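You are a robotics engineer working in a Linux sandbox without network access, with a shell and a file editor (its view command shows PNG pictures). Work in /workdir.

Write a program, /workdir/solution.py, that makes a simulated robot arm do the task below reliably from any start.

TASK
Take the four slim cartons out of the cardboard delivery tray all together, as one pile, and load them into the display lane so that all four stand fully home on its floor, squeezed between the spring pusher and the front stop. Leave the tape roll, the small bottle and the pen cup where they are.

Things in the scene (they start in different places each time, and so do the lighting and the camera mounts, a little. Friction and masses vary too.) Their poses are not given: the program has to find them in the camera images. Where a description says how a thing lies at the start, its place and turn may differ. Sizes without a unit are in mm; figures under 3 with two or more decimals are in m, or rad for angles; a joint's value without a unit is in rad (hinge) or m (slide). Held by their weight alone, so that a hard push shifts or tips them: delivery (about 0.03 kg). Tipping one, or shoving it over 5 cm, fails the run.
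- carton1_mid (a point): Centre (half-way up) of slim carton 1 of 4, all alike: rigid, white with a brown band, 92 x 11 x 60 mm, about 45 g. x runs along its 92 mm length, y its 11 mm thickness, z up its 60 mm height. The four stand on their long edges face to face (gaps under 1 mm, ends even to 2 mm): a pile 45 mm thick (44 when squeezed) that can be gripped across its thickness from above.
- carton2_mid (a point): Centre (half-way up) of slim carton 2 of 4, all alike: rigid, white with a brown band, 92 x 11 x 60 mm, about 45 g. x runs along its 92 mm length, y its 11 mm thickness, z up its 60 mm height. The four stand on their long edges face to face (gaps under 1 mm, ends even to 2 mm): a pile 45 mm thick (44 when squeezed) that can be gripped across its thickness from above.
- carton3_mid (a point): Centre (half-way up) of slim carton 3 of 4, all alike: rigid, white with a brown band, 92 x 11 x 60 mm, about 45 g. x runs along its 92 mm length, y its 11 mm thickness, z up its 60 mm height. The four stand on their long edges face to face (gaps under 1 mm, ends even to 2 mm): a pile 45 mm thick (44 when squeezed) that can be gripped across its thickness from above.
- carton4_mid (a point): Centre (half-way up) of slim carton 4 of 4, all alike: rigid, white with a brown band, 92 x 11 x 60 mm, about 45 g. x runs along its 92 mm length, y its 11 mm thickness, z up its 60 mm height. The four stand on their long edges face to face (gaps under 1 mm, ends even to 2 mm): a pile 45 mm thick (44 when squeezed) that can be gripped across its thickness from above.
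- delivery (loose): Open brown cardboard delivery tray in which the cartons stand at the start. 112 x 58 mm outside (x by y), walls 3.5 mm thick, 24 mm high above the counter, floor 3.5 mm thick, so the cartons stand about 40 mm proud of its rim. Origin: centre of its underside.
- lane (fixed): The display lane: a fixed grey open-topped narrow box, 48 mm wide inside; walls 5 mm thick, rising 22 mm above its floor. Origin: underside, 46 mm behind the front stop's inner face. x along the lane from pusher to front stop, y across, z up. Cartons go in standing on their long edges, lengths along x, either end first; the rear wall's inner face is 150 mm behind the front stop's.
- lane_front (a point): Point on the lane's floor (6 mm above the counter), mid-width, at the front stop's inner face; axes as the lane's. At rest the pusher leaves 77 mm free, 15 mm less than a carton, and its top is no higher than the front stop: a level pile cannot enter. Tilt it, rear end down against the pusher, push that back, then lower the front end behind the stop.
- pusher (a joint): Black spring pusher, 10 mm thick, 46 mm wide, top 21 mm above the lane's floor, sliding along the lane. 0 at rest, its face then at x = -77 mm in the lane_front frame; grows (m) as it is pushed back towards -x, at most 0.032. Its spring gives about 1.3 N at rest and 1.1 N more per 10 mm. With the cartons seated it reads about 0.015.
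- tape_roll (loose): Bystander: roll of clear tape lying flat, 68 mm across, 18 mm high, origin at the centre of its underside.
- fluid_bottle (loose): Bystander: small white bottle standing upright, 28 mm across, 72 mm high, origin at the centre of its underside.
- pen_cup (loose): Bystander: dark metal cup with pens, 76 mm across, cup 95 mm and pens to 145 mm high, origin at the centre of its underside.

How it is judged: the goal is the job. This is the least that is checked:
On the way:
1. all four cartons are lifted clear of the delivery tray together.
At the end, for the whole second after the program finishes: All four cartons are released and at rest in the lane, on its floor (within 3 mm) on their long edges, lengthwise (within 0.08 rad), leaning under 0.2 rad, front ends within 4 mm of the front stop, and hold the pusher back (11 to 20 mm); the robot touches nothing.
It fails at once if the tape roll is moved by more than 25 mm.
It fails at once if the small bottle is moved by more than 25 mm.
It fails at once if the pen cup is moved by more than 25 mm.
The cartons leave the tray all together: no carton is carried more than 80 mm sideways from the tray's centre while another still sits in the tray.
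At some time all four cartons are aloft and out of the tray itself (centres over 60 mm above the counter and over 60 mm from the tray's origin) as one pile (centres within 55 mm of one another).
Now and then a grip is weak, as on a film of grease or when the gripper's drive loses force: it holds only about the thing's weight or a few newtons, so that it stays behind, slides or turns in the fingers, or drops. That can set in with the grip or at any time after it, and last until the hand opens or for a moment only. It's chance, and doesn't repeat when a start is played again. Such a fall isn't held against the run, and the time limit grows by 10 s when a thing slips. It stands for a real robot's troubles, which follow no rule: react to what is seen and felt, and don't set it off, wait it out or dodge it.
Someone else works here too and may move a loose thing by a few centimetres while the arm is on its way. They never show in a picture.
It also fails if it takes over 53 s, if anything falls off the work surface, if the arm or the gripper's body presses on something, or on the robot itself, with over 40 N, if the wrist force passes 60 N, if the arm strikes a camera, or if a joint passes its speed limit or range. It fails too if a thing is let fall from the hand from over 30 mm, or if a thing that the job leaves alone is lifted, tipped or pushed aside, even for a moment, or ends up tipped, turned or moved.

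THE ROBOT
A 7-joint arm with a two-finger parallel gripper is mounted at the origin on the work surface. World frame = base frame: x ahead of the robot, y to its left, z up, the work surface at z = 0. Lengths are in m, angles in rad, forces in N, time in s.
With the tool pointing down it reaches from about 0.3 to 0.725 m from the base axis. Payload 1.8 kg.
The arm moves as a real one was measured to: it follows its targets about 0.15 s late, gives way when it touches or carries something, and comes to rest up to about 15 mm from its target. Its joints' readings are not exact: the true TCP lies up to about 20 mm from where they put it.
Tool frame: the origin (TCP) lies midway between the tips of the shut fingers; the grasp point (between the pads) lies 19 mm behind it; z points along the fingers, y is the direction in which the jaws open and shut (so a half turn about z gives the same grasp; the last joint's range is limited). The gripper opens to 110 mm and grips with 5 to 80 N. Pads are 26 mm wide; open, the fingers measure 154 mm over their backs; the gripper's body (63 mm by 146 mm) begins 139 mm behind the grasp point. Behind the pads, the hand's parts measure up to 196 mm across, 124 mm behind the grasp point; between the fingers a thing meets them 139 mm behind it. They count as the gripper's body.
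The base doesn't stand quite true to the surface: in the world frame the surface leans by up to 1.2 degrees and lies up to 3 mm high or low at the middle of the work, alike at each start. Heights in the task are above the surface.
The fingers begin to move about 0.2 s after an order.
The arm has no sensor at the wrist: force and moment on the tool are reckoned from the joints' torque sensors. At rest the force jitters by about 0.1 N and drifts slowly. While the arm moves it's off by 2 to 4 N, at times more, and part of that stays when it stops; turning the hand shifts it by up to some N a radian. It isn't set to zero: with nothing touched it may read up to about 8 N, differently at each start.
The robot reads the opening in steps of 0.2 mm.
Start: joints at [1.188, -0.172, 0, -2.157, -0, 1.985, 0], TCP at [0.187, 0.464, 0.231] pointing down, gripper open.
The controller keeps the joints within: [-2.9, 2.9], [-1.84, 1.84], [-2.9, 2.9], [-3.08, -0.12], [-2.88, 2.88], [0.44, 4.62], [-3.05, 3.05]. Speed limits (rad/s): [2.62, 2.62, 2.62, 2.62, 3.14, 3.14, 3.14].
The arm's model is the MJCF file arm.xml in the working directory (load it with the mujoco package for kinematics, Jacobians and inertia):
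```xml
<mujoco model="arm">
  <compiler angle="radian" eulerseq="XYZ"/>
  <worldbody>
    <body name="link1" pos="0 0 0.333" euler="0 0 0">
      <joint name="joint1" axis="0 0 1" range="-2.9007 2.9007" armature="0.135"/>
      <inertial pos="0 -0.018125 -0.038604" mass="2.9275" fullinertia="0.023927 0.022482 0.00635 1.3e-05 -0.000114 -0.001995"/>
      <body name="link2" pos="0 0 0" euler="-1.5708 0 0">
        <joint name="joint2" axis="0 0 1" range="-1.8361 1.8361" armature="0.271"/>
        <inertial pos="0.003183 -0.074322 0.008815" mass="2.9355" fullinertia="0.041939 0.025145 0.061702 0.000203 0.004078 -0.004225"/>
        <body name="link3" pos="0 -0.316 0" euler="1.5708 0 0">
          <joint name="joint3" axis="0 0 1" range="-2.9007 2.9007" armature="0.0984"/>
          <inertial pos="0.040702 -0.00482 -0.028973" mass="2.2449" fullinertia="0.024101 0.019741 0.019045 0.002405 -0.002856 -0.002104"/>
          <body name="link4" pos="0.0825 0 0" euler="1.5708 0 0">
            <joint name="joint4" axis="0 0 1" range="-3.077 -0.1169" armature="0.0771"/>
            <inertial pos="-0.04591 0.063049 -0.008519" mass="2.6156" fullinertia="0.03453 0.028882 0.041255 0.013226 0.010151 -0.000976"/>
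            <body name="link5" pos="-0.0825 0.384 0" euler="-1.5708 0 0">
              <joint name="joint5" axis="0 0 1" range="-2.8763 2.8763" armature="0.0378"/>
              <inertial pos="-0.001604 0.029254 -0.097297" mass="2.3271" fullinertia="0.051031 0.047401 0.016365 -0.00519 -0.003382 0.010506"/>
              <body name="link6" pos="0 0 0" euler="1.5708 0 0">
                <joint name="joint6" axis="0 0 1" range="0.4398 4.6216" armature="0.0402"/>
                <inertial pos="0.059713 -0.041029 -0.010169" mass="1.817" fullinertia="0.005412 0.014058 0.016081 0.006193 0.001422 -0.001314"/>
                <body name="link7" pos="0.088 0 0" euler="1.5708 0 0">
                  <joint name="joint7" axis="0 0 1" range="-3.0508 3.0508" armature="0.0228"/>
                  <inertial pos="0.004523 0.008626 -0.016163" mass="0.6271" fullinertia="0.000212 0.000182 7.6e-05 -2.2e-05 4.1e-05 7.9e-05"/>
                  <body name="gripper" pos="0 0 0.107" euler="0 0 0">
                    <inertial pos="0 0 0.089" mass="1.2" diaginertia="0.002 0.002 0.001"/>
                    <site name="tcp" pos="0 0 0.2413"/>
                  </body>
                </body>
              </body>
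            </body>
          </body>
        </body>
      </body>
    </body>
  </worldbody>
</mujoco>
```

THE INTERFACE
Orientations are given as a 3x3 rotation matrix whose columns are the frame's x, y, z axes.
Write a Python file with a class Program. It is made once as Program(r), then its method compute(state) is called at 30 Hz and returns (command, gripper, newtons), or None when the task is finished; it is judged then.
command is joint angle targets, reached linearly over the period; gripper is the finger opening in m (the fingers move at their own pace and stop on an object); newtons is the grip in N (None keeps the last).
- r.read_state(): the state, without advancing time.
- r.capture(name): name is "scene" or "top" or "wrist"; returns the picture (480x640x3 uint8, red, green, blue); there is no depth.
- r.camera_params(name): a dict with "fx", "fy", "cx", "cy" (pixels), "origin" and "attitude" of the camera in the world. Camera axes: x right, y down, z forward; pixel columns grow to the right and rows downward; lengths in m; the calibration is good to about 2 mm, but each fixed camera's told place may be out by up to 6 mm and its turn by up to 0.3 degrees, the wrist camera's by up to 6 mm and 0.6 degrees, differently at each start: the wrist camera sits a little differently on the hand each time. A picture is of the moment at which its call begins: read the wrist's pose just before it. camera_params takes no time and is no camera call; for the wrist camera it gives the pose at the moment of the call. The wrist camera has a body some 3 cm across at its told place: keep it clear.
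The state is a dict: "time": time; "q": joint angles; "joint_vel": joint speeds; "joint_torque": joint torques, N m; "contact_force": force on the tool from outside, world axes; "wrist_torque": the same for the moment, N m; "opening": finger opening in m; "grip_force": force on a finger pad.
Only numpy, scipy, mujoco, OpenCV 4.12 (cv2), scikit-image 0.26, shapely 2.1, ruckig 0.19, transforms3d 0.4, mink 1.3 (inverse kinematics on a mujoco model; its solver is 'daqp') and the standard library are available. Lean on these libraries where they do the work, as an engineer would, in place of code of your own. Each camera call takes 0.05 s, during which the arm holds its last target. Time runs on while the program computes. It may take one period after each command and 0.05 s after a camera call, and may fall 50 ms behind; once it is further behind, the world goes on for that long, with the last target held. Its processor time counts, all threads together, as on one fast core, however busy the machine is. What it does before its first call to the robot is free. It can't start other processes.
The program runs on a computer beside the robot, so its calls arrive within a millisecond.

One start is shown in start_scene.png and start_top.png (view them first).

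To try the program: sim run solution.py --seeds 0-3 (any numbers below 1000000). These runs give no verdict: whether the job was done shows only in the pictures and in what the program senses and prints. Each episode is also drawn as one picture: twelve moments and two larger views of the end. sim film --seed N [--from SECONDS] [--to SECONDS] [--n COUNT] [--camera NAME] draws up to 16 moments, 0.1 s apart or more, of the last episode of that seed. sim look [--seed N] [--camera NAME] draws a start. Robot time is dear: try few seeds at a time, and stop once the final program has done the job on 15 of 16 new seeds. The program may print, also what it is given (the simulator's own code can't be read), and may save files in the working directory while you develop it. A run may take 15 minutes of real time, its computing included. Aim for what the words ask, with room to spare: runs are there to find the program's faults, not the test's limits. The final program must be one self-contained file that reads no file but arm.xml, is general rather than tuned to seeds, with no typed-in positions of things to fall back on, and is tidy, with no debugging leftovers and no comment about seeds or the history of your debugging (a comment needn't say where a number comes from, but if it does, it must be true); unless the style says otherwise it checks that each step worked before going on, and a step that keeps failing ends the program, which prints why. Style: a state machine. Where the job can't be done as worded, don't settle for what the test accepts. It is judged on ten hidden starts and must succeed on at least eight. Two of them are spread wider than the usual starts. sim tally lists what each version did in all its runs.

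View /workdir/start_scene.png

View /workdir/start_top.png

```bash
cd /workdir; ls -la; sim --help; nproc; python -V
```

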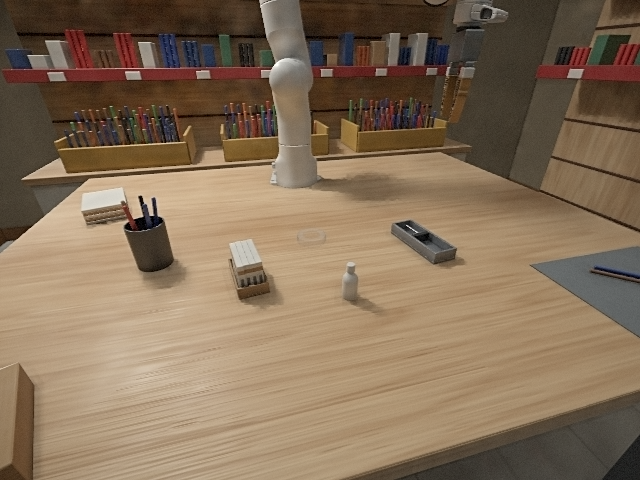

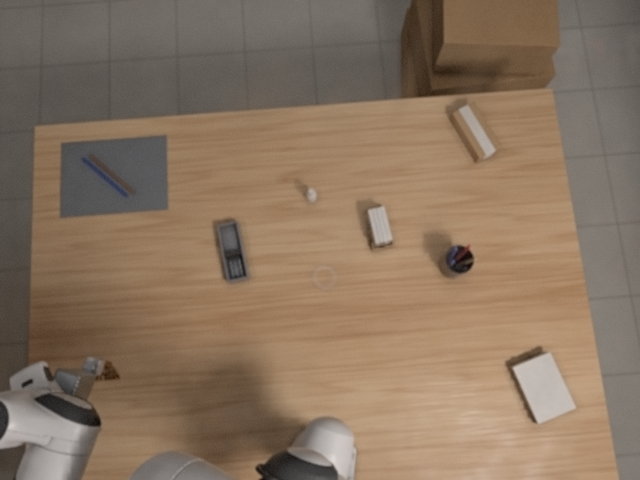

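```text
total 772
drwxr-xr-x  3 agent agent   4096 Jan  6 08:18 .
drwxr-xr-x 23 root  root    4096 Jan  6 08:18 ..
-rw-r--r--  1 agent agent   2521 Jan  1  1970 arm.xml
drwxr-xr-x  2 agent agent   4096 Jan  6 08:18 pics
-rw-r--r--  1 agent agent 425483 Jan  1  1970 start_scene.png
-rw-r--r--  1 agent agent 347078 Jan  1  1970 start_top.png
usage: sim [-h] {run,look,film,tally} ...

positional arguments:
  {run,look,film,tally}

options:
  -h, --help            show this help message and exit
4
Python 3.13.15
```

```bash
cd /workdir; for c in run look film tally; do sim $c --help; done; ls pics; for s in 1 2 3 4 5 6; do sim look --seed $s --camera top; done; sim look --seed 1 --camera wrist; ls pics
```

```text
usage: sim run [-h] [--seeds SEEDS] [--film] program

positional arguments:
  program

options:
  -h, --help     show this help message and exit
  --seeds SEEDS
  --film
usage: sim look [-h] [--seed SEED] [--camera CAMERA]

options:
  -h, --help       show this help message and exit
  --seed SEED
  --camera CAMERA
usage: sim film [-h] [--seed SEED] [--from START] [--to STOP] [--n N]
                [--camera CAMERA]

options:
  -h, --help       show this help message and exit
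  --seed SEED
  --from START
  --to STOP
  --n N
  --camera CAMERA
usage: sim tally [-h] [program]

positional arguments:
  program

options:
  -h, --help  show this help message and exit
picture: /workdir/pics/look_1.png
picture: /workdir/pics/look_2.png
picture: /workdir/pics/look_3.png
picture: /workdir/pics/look_4.png
picture: /workdir/pics/look_5.png
picture: /workdir/pics/look_6.png
picture: /workdir/pics/look_7.png
look_1.png
look_2.png
look_3.png
look_4.png
look_5.png
look_6.png
look_7.png
```

```bash
cd /workdir; python -c "
import cv2,numpy as np
I=[cv2.imread(f'pics/look_{i}.png') for i in range(1,7)]
print(I[0].shape)
cv2.imwrite('m.png',np.vstack([np.hstack(I[:3]),np.hstack(I[3:])]))"
```

View /workdir/m.png

View /workdir/pics/look_7.png

```text
(480, 640, 3)
```

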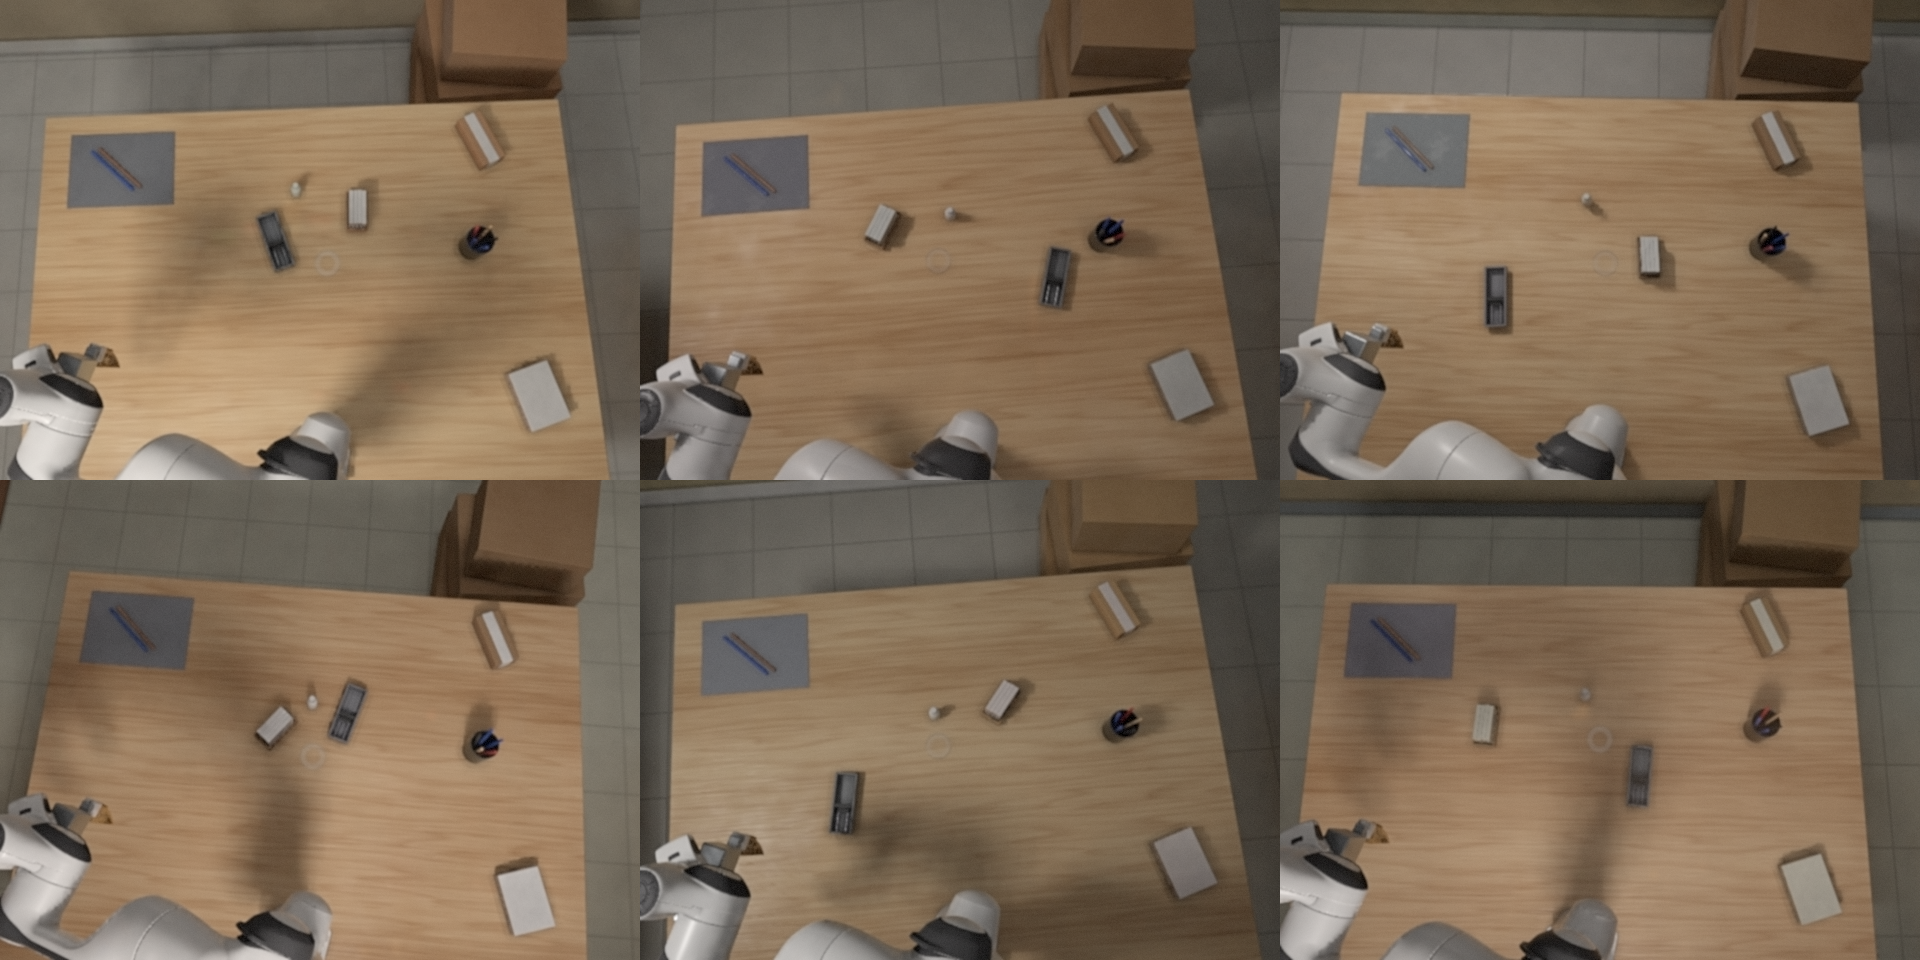

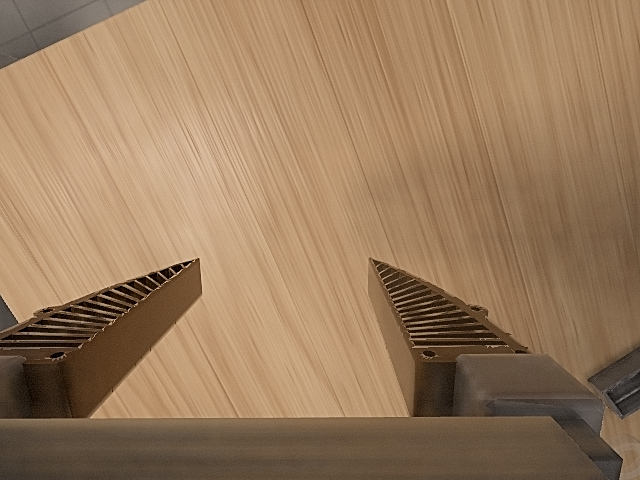

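```bash
cd /workdir; mkdir -p d; cat > p0.py <<'E'
import numpy as np, mujoco, cv2, pickle, time
np.set_printoptions(precision=4,suppress=True)
class Program:
    def __init__(s,r):
        s.r=r; m=mujoco.MjModel.from_xml_path('arm.xml'); d=mujoco.MjData(m)
        st=r.read_state(); print(st)
        d.qpos[:]=st['q']; mujoco.mj_kinematics(m,d)
        p=d.site_xpos[0];R=d.site_xmat[0].reshape(3,3); print(p,R)
        out={}
        for n in ['top','scene','wrist']:
            c=r.camera_params(n); print(n,c); out[n]=(r.capture(n),c)
        print(R.T@(np.array(c['origin'])-p), R.T@np.array(c['attitude']))
        pickle.dump(out,open(f'd/start_{int(time.time()*1000)}.pkl','wb'))
    def compute(s,st): return None
E
sim run p0.py --seeds 1-2; ls d
```

```text
seed 1: ran (1.45 s)
  peaks (forces smoothed over 0.04 s; joint_speed as a share of its limit): {'wrist_N': 0.04, 'joint_speed': 0.0}
  printed:
    {'time': 0.0, 'q': array([ 1.188 , -0.1693,  0.    , -2.1565,  0.    ,  1.9854, -0.    ]), 'joint_vel': array([-0.0005,  0.0003,  0.0008,  0.0004,  0.0004,  0.0005,  0.0004]), 'joint_torque': array([  0.5411, -27.6868,   0.4041,  26.3504,   0.76  ,   3.112 ,
            -0.1826]), 'contact_force': array([-0.0653, -2.5648, -0.7771]), 'wrist_torque': array([-0.1199,  0.034 , -0.1242]), 'grip_force': 0.0, 'opening': 0.11058}
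    [0.1868 0.4638 0.2301] [[ 0.3735  0.9276 -0.0007]
     [ 0.9276 -0.3735 -0.0016]
     [-0.0018 -0.     -1.    ]]
    top {'fx': 565.1828212274025, 'fy': 565.1828212274025, 'cx': 321.62446462081044, 'cy': 238.23998259115092, 'origin': array([ 0.2196, -0.0242,  1.5291]), 'attitude': array([[-0.0355, -0.9766,  0.2123],
           [-0.9994,  0.0352, -0.0051],
           [-0.0025, -0.2123, -0.9772]])}
    scene {'fx': 318.4907571888984, 'fy': 318.4907571888984, 'cx': 319.7028033398691, 'cy': 243.48883350462452, 'origin': array([ 1.0958, -0.2041,  0.3626]), 'attitude': array([[ 0.3016,  0.4545, -0.8381],
           [ 0.9534, -0.1428,  0.2657],
           [ 0.0011, -0.8792, -0.4764]])}
    wrist {'fx': 348.9711424854391, 'fy': 348.9711424854391, 'cx': 324.54361902604086, 'cy': 238.4384790864485, 'origin': array([0.2348, 0.5233, 0.4508]), 'attitude': array([[ 0.9278, -0.3645, -0.0802],
           [-0.3732, -0.9059, -0.2001],
           [ 0.0003,  0.2156, -0.9765]])}
    [ 0.0728  0.0223 -0.2209] [[ 0.0003 -0.9769 -0.2139]
     [ 1.      0.0003  0.0004]
     [-0.0003 -0.2139  0.9769]]
seed 2: ran (1.45 s)
  peaks (forces smoothed over 0.04 s; joint_speed as a share of its limit): {'wrist_N': 0.04, 'joint_speed': 0.0}
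  printed:
    {'time': 0.0, 'q': array([ 1.188 , -0.1693,  0.    , -2.1565, -0.    ,  1.9854,  0.    ]), 'joint_vel': array([ 0.0005,  0.0005,  0.0005, -0.0007,  0.0003,  0.0001,  0.0002]), 'joint_torque': array([ -0.0215, -28.8141,  -0.1535,  26.7095,   0.5384,   2.8973,
            -0.0934]), 'contact_force': array([-0.1272, -0.2727, -2.7373]), 'wrist_torque': array([ 0.1043,  0.1878, -0.0254]), 'grip_force': 0.0, 'opening': 0.11058}
    [0.1868 0.4638 0.2301] [[ 0.3735  0.9276 -0.0007]
     [ 0.9276 -0.3735 -0.0016]
     [-0.0018  0.     -1.    ]]
    top {'fx': 565.1828212274025, 'fy': 565.1828212274025, 'cx': 321.62446462081044, 'cy': 238.23998259115092, 'origin': array([ 0.2311, -0.0072,  1.5343]), 'attitude': array([[-0.077 , -0.9747,  0.2098],
           [-0.997 ,  0.0732, -0.0258],
           [ 0.0097, -0.2112, -0.9774]])}
    scene {'fx': 318.4907571888984, 'fy': 318.4907571888984, 'cx': 319.7028033398691, 'cy': 243.48883350462452, 'origin': array([ 1.1124, -0.1763,  0.3865]), 'attitude': array([[ 0.2346,  0.4897, -0.8397],
           [ 0.9717, -0.1427,  0.1883],
           [-0.0276, -0.8601, -0.5093]])}
    wrist {'fx': 348.9711424854391, 'fy': 348.9711424854391, 'cx': 324.54361902604086, 'cy': 238.4384790864485, 'origin': array([0.2348, 0.5233, 0.4508]), 'attitude': array([[ 0.9278, -0.3645, -0.0802],
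           [-0.3732, -0.9059, -0.2001],
           [ 0.0003,  0.2156, -0.9765]])}
    [ 0.0727  0.0223 -0.2209] [[ 0.0003 -0.9769 -0.2139]
     [ 1.      0.0002  0.0004]
     [-0.0003 -0.2139  0.9769]]
2 run
start_1799223616019.pkl
start_1799223616123.pkl
```

```bash
cd /workdir; sed -i 's/; print(st)//; s/; print(p,R)//; s/ print(n,c);//; /print(R.T/d' p0.py; sim run p0.py --seeds 3-12 | grep -c ran; cat > t1.py <<'E'
import pickle,glob,cv2,numpy as np
def rect(img,c,z,res=0.002):
    K=np.array([[c['fx'],0,c['cx']],[0,c['fy'],c['cy']],[0,0,1]]);R=c['attitude'];o=c['origin']
    A=np.array([[0,-res,0.85],[-res,0,0.55],[0,0,z]]);A[:,2]-=o
    return cv2.warpPerspective(img,K@R.T@A,(550,330),flags=cv2.INTER_LINEAR|cv2.WARP_INVERSE_MAP)
o=[];o2=[]
for f in sorted(glob.glob('d/start*.pkl')):
    D=pickle.load(open(f,'rb')); im=rect(*D['top'],0.04); o.append(im[...,::-1])
    f=im.astype(float)+8; s=(f[...,0]-f[...,2])/(f[...,0]+f[...,2]); s/=np.median(s); o2.append(np.clip(s*180+30,0,255).astype(np.uint8))
for n,o in (('m.png',o),('m2.png',o2)):
  cv2.imwrite(n,np.vstack([np.hstack(o[i:i+3]) for i in range(0,12,3)]))
E
python t1.py
```

View /workdir/m.png

View /workdir/m2.png

```text
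10
Traceback (most recent call last):
  File "/workdir/t1.py", line 11, in <module>
    cv2.imwrite(n,np.vstack([np.hstack(o[i:i+3]) for i in range(0,12,3)]))
                  ~~~~~~~~~^^^^^^^^^^^^^^^^^^^^^^^^^^^^^^^^^^^^^^^^^^^^^^
ValueError: all the input array dimensions except for the concatenation axis must match exactly, but along dimension 1, the array at index 0 has size 1650 and the array at index 3 has size 1100
```

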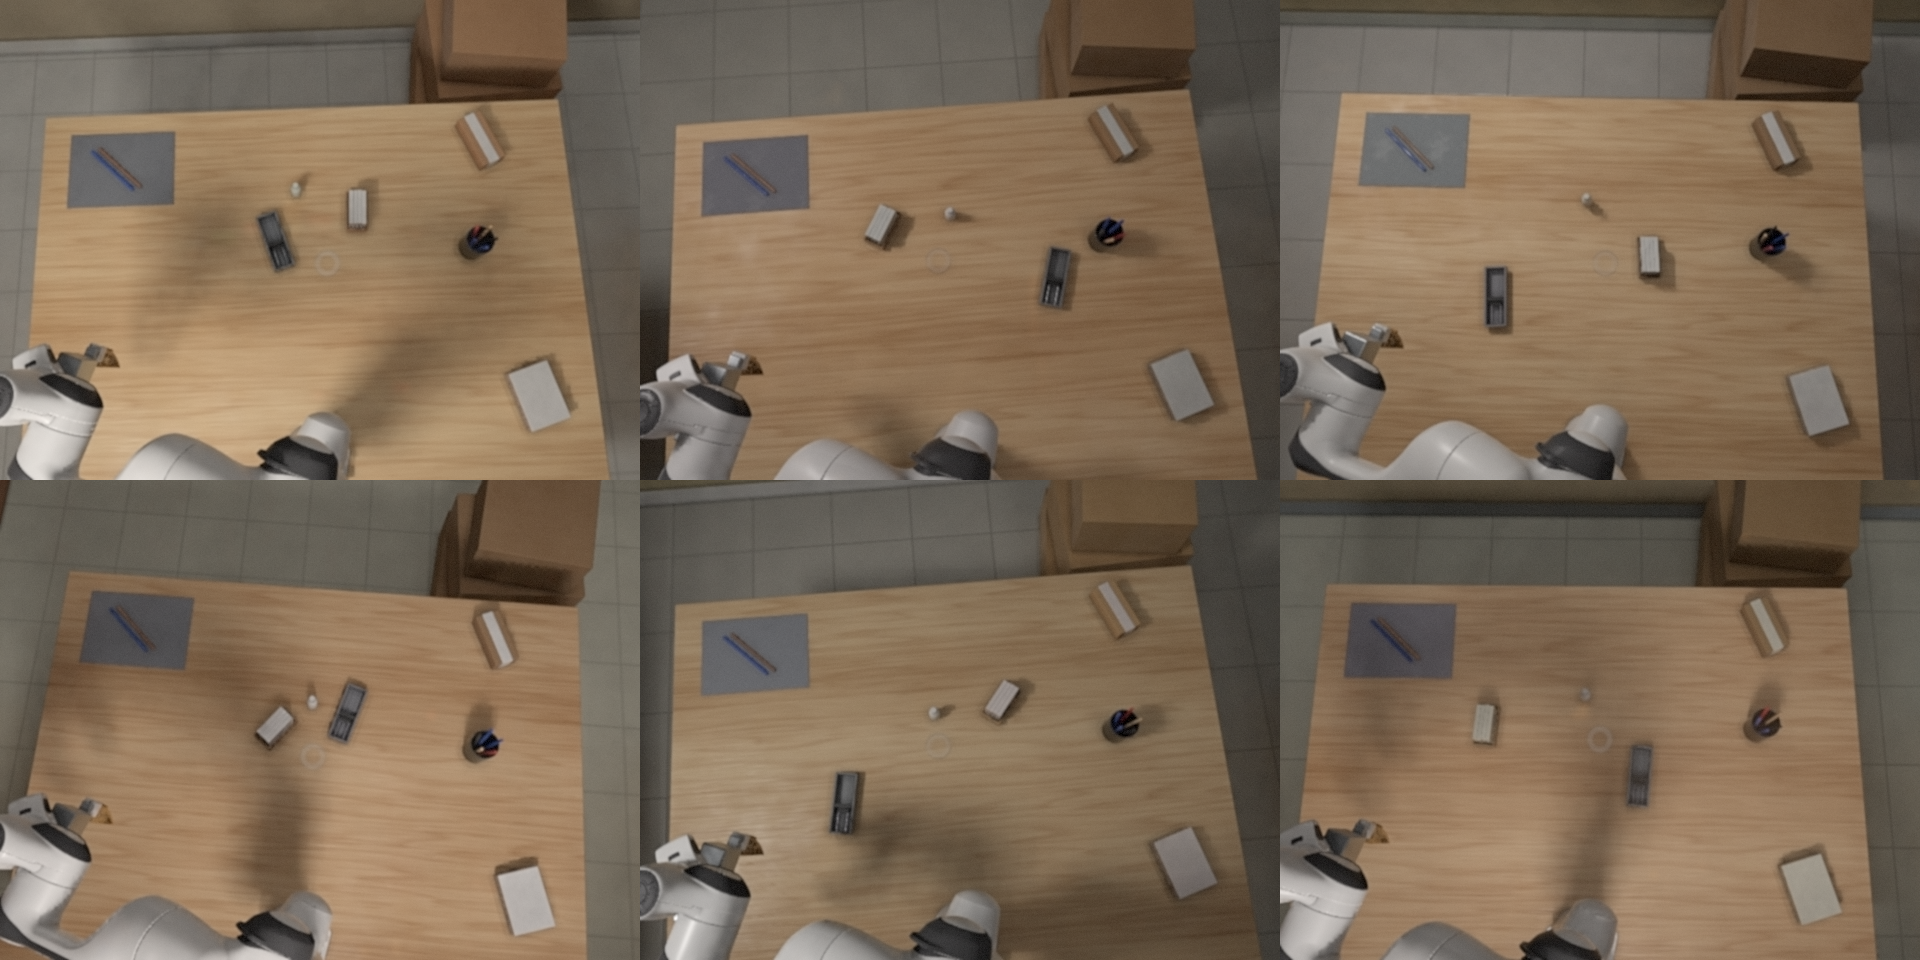

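```text
The path /workdir/m2.png does not exist. Please provide a valid path.
```

```bash
cd /workdir; ls d; sed -i 's/  cv2.imwrite(n/  o=(o+o)[:12]; cv2.imwrite(n/' t1.py; python t1.py
```

View /workdir/m.png

View /workdir/m2.png

```text
start_1799223616019.pkl
start_1799223616123.pkl
start_1799223654760.pkl
start_1799223654787.pkl
start_1799223654906.pkl
start_1799223657447.pkl
start_1799223657878.pkl
start_1799223658047.pkl
start_1799223658277.pkl
start_1799223659909.pkl
start_1799223660279.pkl
```

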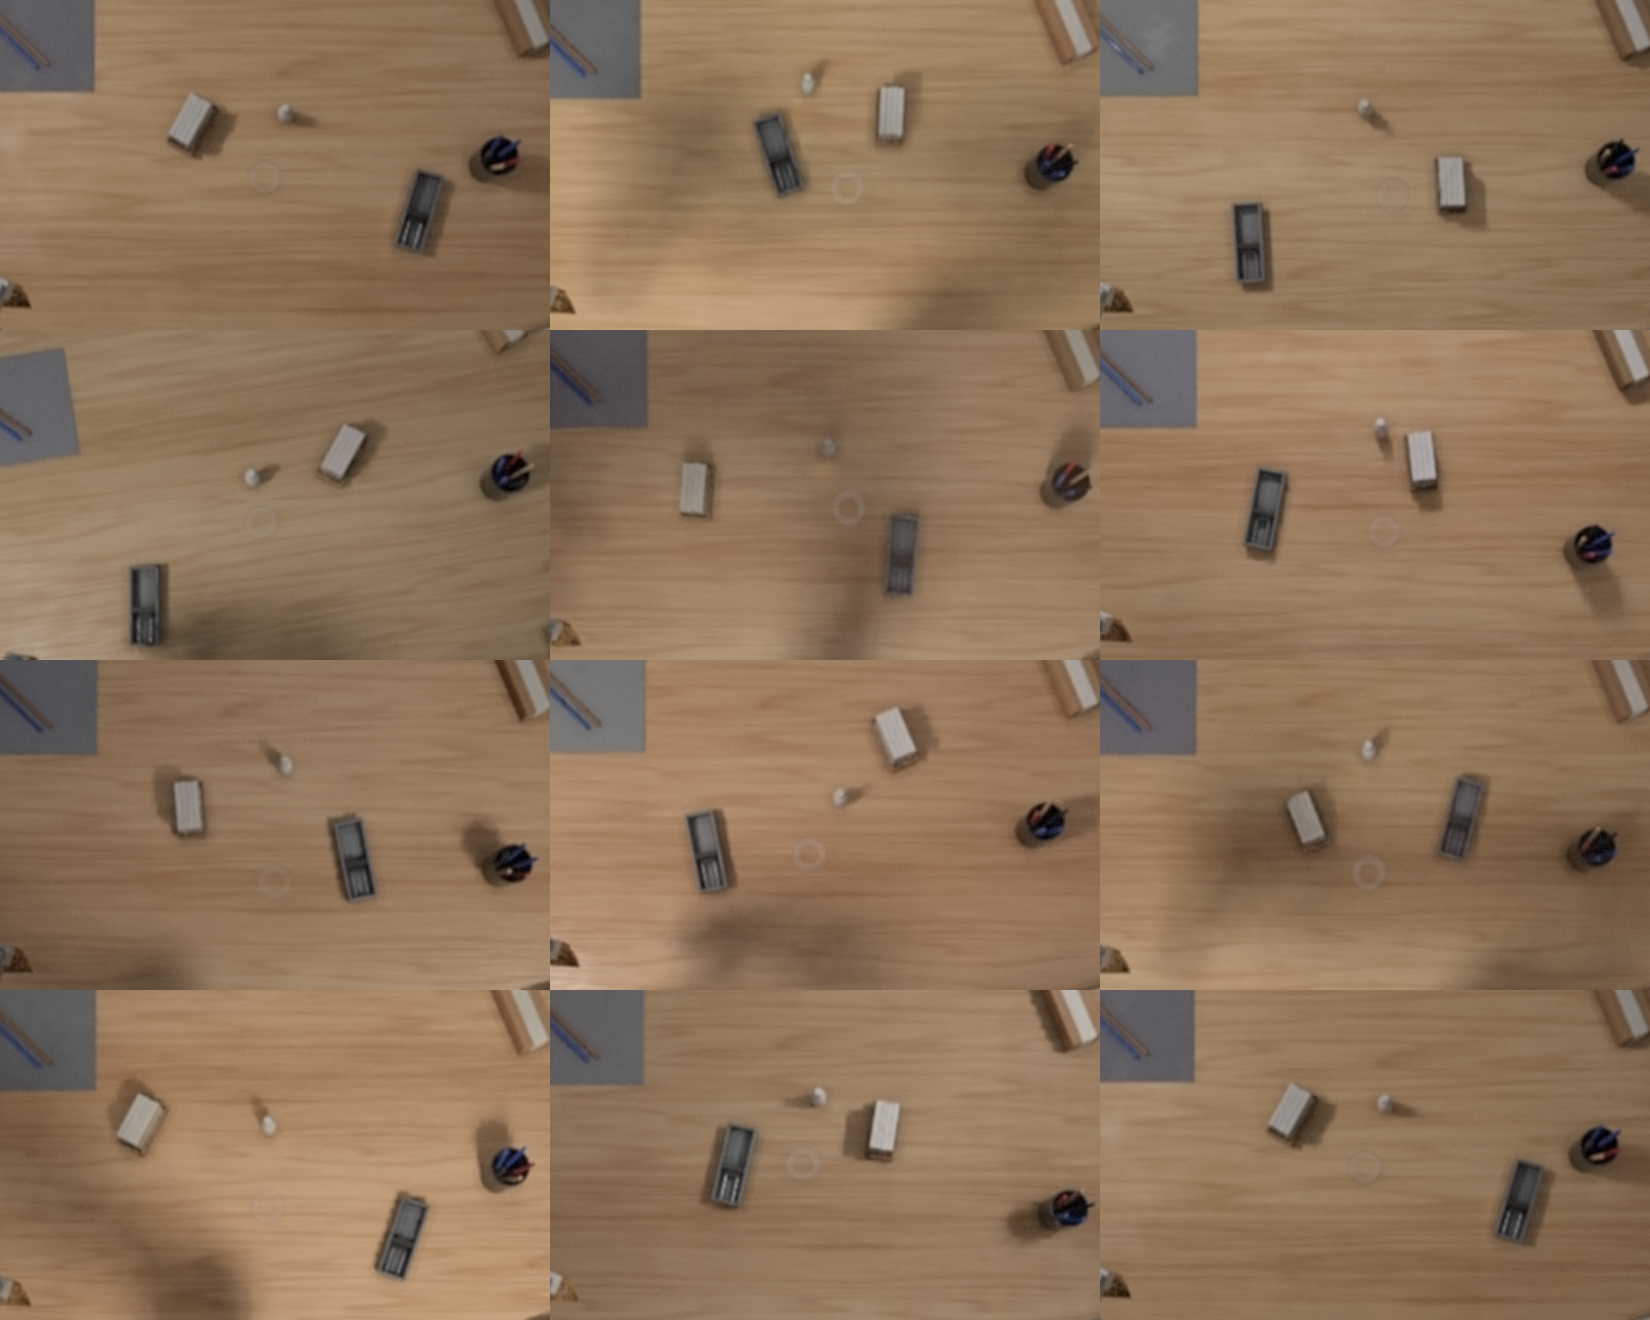

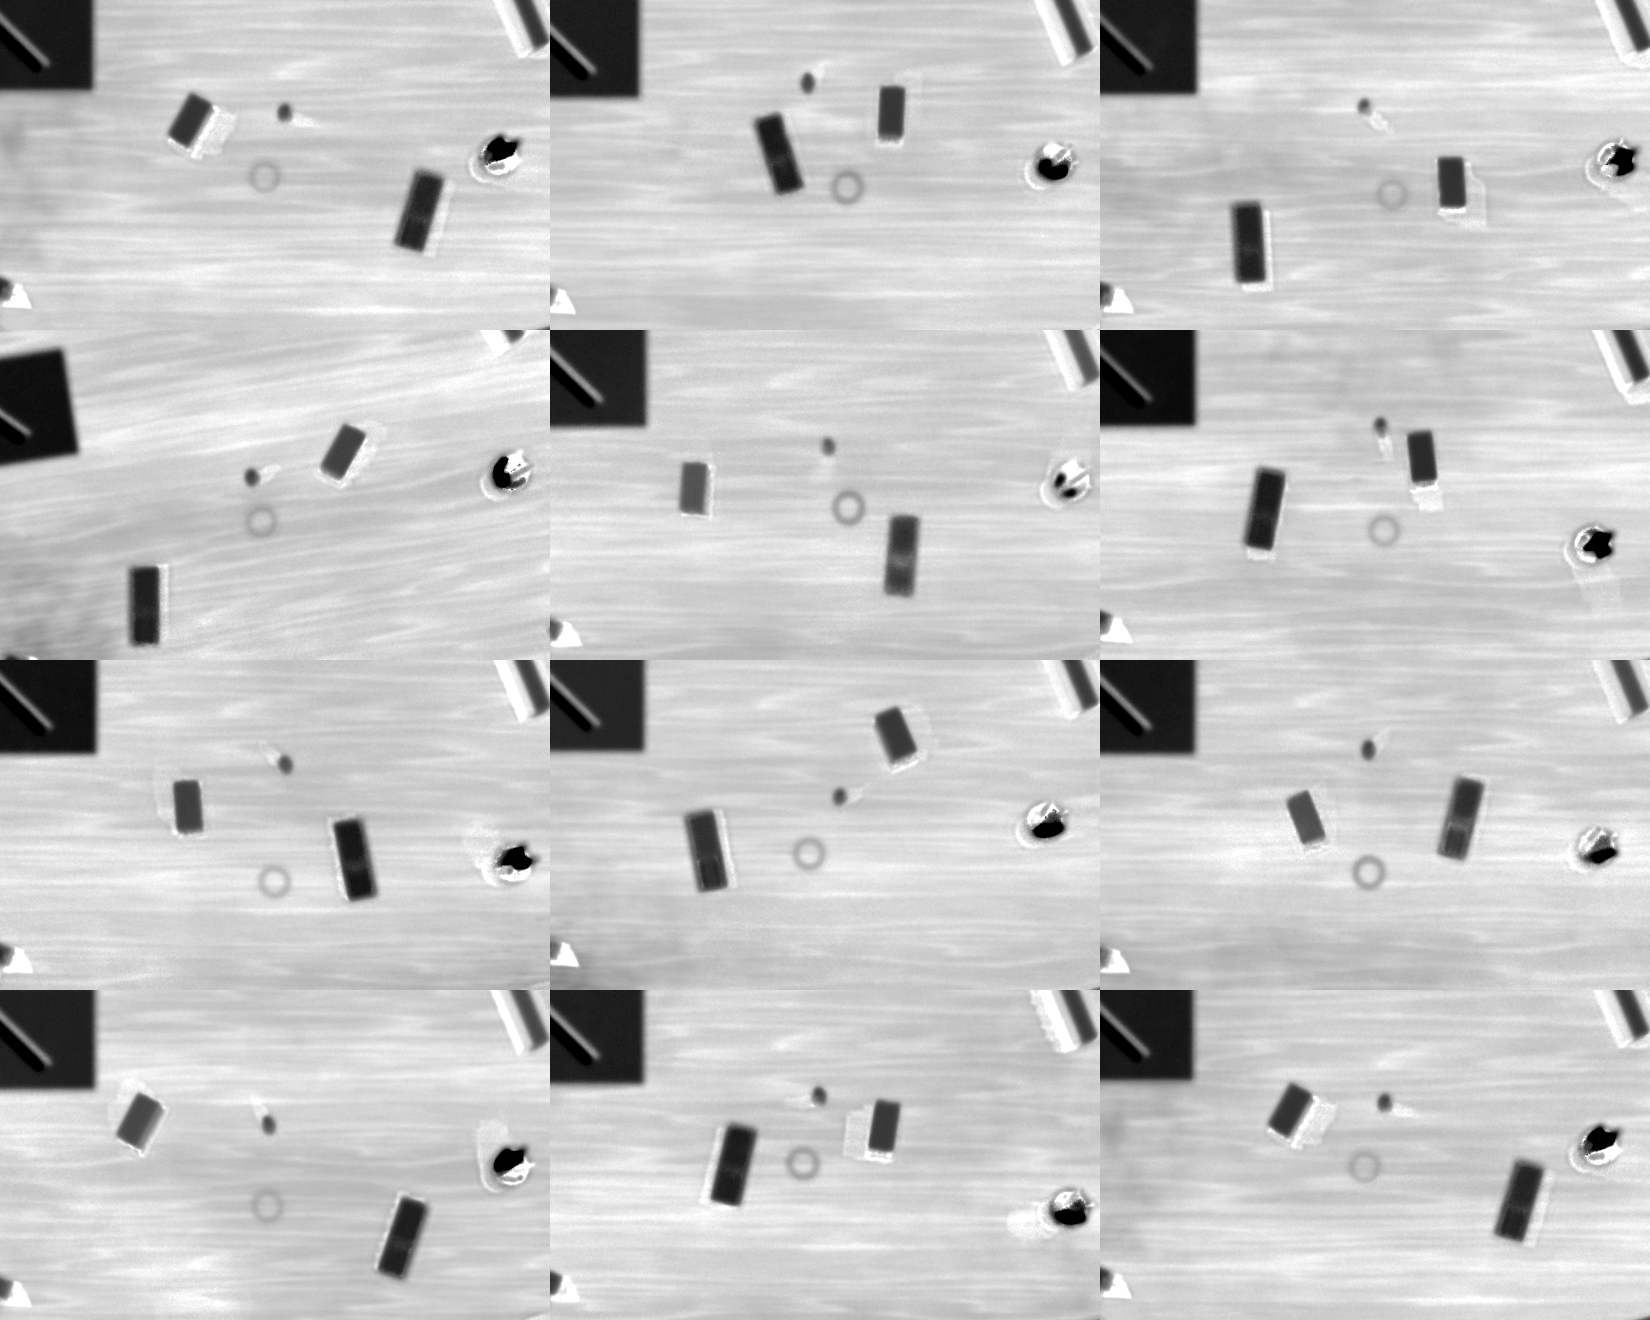

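```bash
cd /workdir; cat > p1.py <<'E'
import numpy as np, mujoco, cv2, pickle, time, mink, os
from scipy.spatial.transform import Rotation as Rot
np.set_printoptions(precision=4,suppress=True)
def rect(img,c,z,res=0.002):
    K=np.array([[c['fx'],0,c['cx']],[0,c['fy'],c['cy']],[0,0,1]]);R=c['attitude'];o=c['origin']
    A=np.array([[0,-res,0.85],[-res,0,0.55],[0,0,z]]);B=A.copy();B[:,2]-=o
    return cv2.warpPerspective(img,K@R.T@B,(550,330),flags=cv2.INTER_LINEAR|cv2.WARP_INVERSE_MAP),A
def find(img,c,z,size):
    im,A=rect(img,c,z); f=im.astype(float)+8; s=(f[...,0]-f[...,2])/(f[...,0]+f[...,2]); s/=np.median(s)
    best=None
    for k in cv2.findContours((s<0.6).astype(np.uint8),cv2.RETR_EXTERNAL,cv2.CHAIN_APPROX_NONE)[0]:
        b=cv2.boxPoints(cv2.minAreaRect(k)); P=(np.c_[b,np.ones(4)]@A.T)
        e=sorted([P[1]-P[0],P[2]-P[1]],key=lambda v:-np.linalg.norm(v)); er=np.abs(np.linalg.norm(e,axis=1)-size).sum()
        u=e[0]*np.sign(e[0][0])
        if best is None or er<best[0]: best=(er,P.mean(0),np.arctan2(u[1],u[0]))
    print(best); return best[1:]
def T(p,yaw,pitch=0):
    M=np.eye(4);M[:3,3]=p;M[:3,:3]=Rot.from_euler('ZYX',[yaw,pitch,np.pi]).as_matrix();return M
class Program:
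    def __init__(s,r):
        s.r=r; s.m=mujoco.MjModel.from_xml_path('arm.xml'); s.cfg=mink.Configuration(s.m); s.d=mujoco.MjData(s.m)
        s.task=mink.FrameTask('tcp','site',1,1); s.post=mink.PostureTask(s.m,cost=[0,0,.02,0,0,0,0])
        s.st=r.read_state(); s.q=s.st['q'].copy(); s.post.set_target(s.q); s.g=s.run(); s.log=[];s.pics=[]; s.op=0.11;s.N=40; s.I=np.zeros(7)
    def fk(s,q):
        s.d.qpos[:]=q;mujoco.mj_kinematics(s.m,s.d);M=np.eye(4);M[:3,3]=s.d.site_xpos[0];M[:3,:3]=s.d.site_xmat[0].reshape(3,3);return M
    def ik(s,M):
        s.cfg.update(s.q); s.task.set_target(mink.SE3.from_matrix(M))
        for i in range(30): s.cfg.integrate_inplace(mink.solve_ik(s.cfg,[s.task,s.post],1,'daqp',1e-4),0.5)
        return s.cfg.q.copy()
    def go(s,M,dur,wait=0.7):
        a=s.q.copy();b=s.ik(M);n=int(dur*30)
        for i in range(1,n+1):
            u=i/n;s.q=a+(b-a)*(10*u**3-15*u**4+6*u**5);yield
        for i in range(int(wait*30)): yield
        F=s.fk(s.st['q']);print(round(s.st['time'],2),'err',(F[:3,3]-M[:3,3])*1e3,(s.st['q']-s.q)*1e3,s.st['contact_force'])
    def snap(s,n):
        st=s.r.read_state();c=s.r.camera_params('wrist');s.pics.append((n,s.r.capture('wrist'),c,s.fk(st['q']),st))
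    def run(s):
        c=s.r.camera_params('top');im=s.r.capture('top')
        lp,ly=find(im,c,.028,[.16,.06]);pp,py=find(im,c,.06,[.1,.05])
        s.snap('start')
        yield from s.go(T(lp+[0,0,.13],ly),2.5); s.snap('lane13')
        yield from s.go(T(lp+[0,0,.06],ly),1); s.snap('lane6')
        u=np.array([-np.sin(ly),np.cos(ly),0])
        for k in [1,2,3,4,6,4,2,0,-4]:
            yield from s.go(T(lp+[0,0,.06]+u*k*1e-3,ly),.1,.5); s.snap('step')
        yield from s.go(T(lp+[0,0,.06],ly,-.3),1); s.snap('lanetilt')
        yield from s.go(T(lp+[0,0,.13],ly),1,0)
        yield from s.go(T(pp+[0,0,.10],py),2); s.snap('pile10')
        s.op=.075
        yield from s.go(T(pp+[0,0,.035],py),1); s.snap('pile3')
        s.op=0.044
        yield from s.go(T(pp+[0,0,.035],py),.1); s.snap('pile3')
        s.op=0.0
        yield from s.go(T(pp+[0,0,.035],py),.1,1); s.snap('pile3')
        pickle.dump((s.log,s.pics),open(f'd/p1_{int(lp[1]*1000)}.pkl','wb'))
    def compute(s,st):
        s.st=st
        try: next(s.g)
        except StopIteration: return None
        s.log.append((st,s.q.copy()))
        return s.q,s.op,s.N
E
sim run p1.py --seeds 1-2; ls d
```

```text
seed 1: ran (21.5 s)
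  peaks (forces smoothed over 0.04 s; joint_speed as a share of its limit): {'wrist_N': 1.54, 'joint_speed': 0.38}
  printed:
    (np.float64(0.003889277640933532), array([0.5446, 0.0952, 0.028 ]), np.float64(0.321750436568169))
    (np.float64(0.004000000000000045), array([ 0.62 , -0.131,  0.06 ]), np.float64(-0.0))
    3.3 err [-7.8171 -1.0824 -1.3737] [ 15.4049  -9.7263 -14.7326 -13.0721   0.0204  -9.2249   7.1812] [-4.4598 -1.843  -1.3833]
    5.05 err [-3.7904 -0.7466 -2.0588] [ 15.3915   9.1402 -14.728   11.5209   0.0172 -22.6774   7.1926] [-4.6158 -2.6557 -1.4171]
    5.7 err [-3.635  -0.8678 -2.0786] [ 13.609    9.5571 -13.2767  12.0493   0.0074 -22.8321   5.3962] [-4.6364 -2.8224 -1.0414]
    6.35 err [-3.449  -1.0168 -2.0704] [ 11.8233   9.9363 -11.8864  12.5902   0.0164 -22.9626   3.5975] [-4.9359 -2.874  -0.9651]
    7.0 err [-3.2717 -1.1796 -2.066 ] [ 10.0151  10.3094 -10.4934  13.1162   0.0166 -23.1074   1.8074] [-4.624  -2.6728 -0.7297]
    7.65 err [-3.1052 -1.3164 -2.0738] [  8.2317  10.6976  -9.0769  13.6306   0.0161 -23.2424   0.0116] [-4.7668 -2.979  -0.5349]
    8.3 err [-2.81   -1.4352 -2.082 ] [  4.6399  11.4387  -5.9424  14.633   -0.0026 -23.5279  -3.5711] [-4.1665 -3.4203 -0.1138]
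    8.95 err [-3.349   0.0173 -2.0749] [  7.4028  10.7012  -5.9473  13.6396   0.0013 -23.2542   0.0005] [-4.311  -3.2313 -0.0482]
    9.6 err [-3.5892 -0.2899 -2.0786] [  6.9052   9.9361  -5.9451  12.5839   0.0008 -22.9766   3.6045] [-4.2626 -2.5294 -0.0223]
    10.25 err [-3.9025 -0.1233 -2.0698] [  7.2576   9.1499  -5.9314  11.5257   0.0194 -22.676    7.1784] [-4.4218 -2.8867 -0.484 ]
    10.9 err [-4.2462 -0.4853 -2.0209] [  6.6807   7.5273  -5.9499   9.3049   0.0161 -21.4935  14.3253] [-3.5594 -2.4387 -0.7833]
    12.65 err [-2.3837 -0.6497 -4.5478] [  5.3746  13.1993  -5.9353  15.2999 -25.1873 -25.1659  31.2009] [-4.2468 -3.7907 -1.5366]
    13.7 err [ 3.8743  4.9434 -0.4457] [ -3.9466 -28.3439  -0.1729 -49.4835  28.6814  68.75   -39.8184] [-3.0844 -2.6056 -0.7265]
    16.4 err [ 2.2249  0.9146 -2.5752] [  7.9242 -13.1821  -9.2676 -31.1673   9.4214  39.9942   8.3827] [-6.1348 -2.45   -1.5488]
    18.15 err [-3.234   1.6798 -2.4   ] [  7.9176  10.5129  -9.2643  13.9138   9.4251 -23.0724   8.3795] [-4.828  -1.9773 -0.844 ]
    19.0 err [-3.2338  1.6706 -2.3935] [  7.912   10.501   -9.2723  13.9115   9.4248 -23.0712   8.3696] [-4.8342 -2.0934 -0.7965]
    20.15 err [-3.2284  1.6587 -2.3922] [  7.9096  10.5088  -9.2793  13.9236   9.4067 -23.0612   8.3761] [-4.8908 -2.2165 -0.8733]
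seed 2: ran (21.5 s)
  peaks (forces smoothed over 0.04 s; joint_speed as a share of its limit): {'wrist_N': 1.84, 'joint_speed': 0.51}
  printed:
    (np.float64(0.0042253771813510616), array([ 0.4315, -0.2905,  0.028 ]), np.float64(-0.28255535032149587))
    (np.float64(0.0036953558429159983), array([0.6062, 0.1687, 0.06  ]), np.float64(-0.5404197624490773))
    3.3 err [-4.2255  2.3784  0.357 ] [ 14.6694   3.6546 -15.0946   9.9053  -1.1694 -26.0316   1.1438] [-1.6563 -1.6081 -3.5256]
    5.05 err [-3.6524  1.6381 -2.112 ] [ 14.6533   9.5427 -15.1125  11.3522  -1.1595 -22.6781   1.1528] [-0.6041 -1.0045 -1.4359]
    5.7 err [-3.5337  1.2536 -2.0998] [ 12.8172  10.3426 -13.785   12.4232  -1.1726 -22.9297  -0.6677] [-0.9976 -0.9672 -1.2419]
    6.35 err [-3.3977  0.9169 -2.1016] [ 10.9841  11.1571 -12.3777  13.4787  -1.1622 -23.184   -2.5145] [-1.0573 -0.8062 -1.3432]
    7.0 err [-3.269   0.578  -2.1154] [  9.1609  11.9852 -10.9868  14.5173  -1.17   -23.4176  -4.3524] [-1.0402 -0.7614 -1.6017]
    7.65 err [-3.1338  0.2211 -2.1083] [  7.3105  12.7766  -9.5973  15.5577  -1.1661 -23.6384  -6.1937] [-1.4299 -0.6512 -1.7065]
    8.3 err [-2.834  -0.2819 -2.1562] [  3.6263  14.3574  -6.4746  17.4919  -1.1694 -24.1175  -9.8664] [-1.3801 -1.0106 -1.6561]
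    8.95 err [-2.3948  1.4476 -2.1524] [  6.8803  12.7698  -6.4845  15.4467  -1.1611 -23.6476  -6.185 ] [-1.266 -1.15  -1.776]
    9.6 err [-3.0457  1.5683 -2.1617] [  6.3398  11.1696  -6.4722  13.351   -1.1554 -23.1697  -2.5164] [-1.4951 -1.3918 -1.9835]
    10.25 err [-3.4214  2.0662 -2.1471] [  6.7216   9.5209  -6.4817  11.243   -1.1628 -22.652    1.1622] [-1.606  -1.6493 -2.7077]
    10.9 err [-4.1571  2.3127 -2.0468] [  6.2553   6.242   -6.4806   6.9492  -1.1698 -20.2484   8.466 ] [-1.4871 -1.5603 -2.7896]
    12.65 err [-2.6151  1.1728 -4.5205] [  2.8287  13.9176  -6.4685  15.2533 -25.2121 -25.8256  29.0779] [-1.5858 -1.7637 -3.2269]
    13.7 err [ 6.7411  1.5431 -0.5201] [ -8.96   -27.0582   3.3928 -45.8255  36.1666  65.2447 -47.6827] [-0.8161 -1.7236 -2.6648]
    16.4 err [ 1.0914  3.148  -2.5963] [-16.2887 -13.0716  14.3225 -31.0167  14.1911  39.7367 -28.252 ] [-2.9861 -0.5887 -2.306 ]
    18.15 err [-4.2629  1.6964 -2.416 ] [-16.2373  10.4037  14.3271  13.5637  14.1711 -23.195  -28.2047] [-2.4796 -1.5221 -3.5364]
    19.0 err [-4.2725  1.7031 -2.4221] [-16.2436  10.41    14.3398  13.5609  14.1896 -23.2083 -28.2085] [-2.5152 -1.4387 -3.4613]
    20.15 err [-4.2689  1.71   -2.4213] [-16.2328  10.4178  14.3406  13.5732  14.1831 -23.2054 -28.2133] [-2.4985 -1.3759 -3.4961]
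seed 1 drawn, picture: /workdir/pics/film_14_1.png
seed 2 drawn, picture: /workdir/pics/film_14_2.png
2 run
p1_-290.pkl
p1_95.pkl
start_1799223616019.pkl
start_1799223616123.pkl
start_1799223654760.pkl
start_1799223654787.pkl
start_1799223654906.pkl
start_1799223657447.pkl
start_1799223657878.pkl
start_1799223658047.pkl
start_1799223658277.pkl
start_1799223659909.pkl
start_1799223660279.pkl
```

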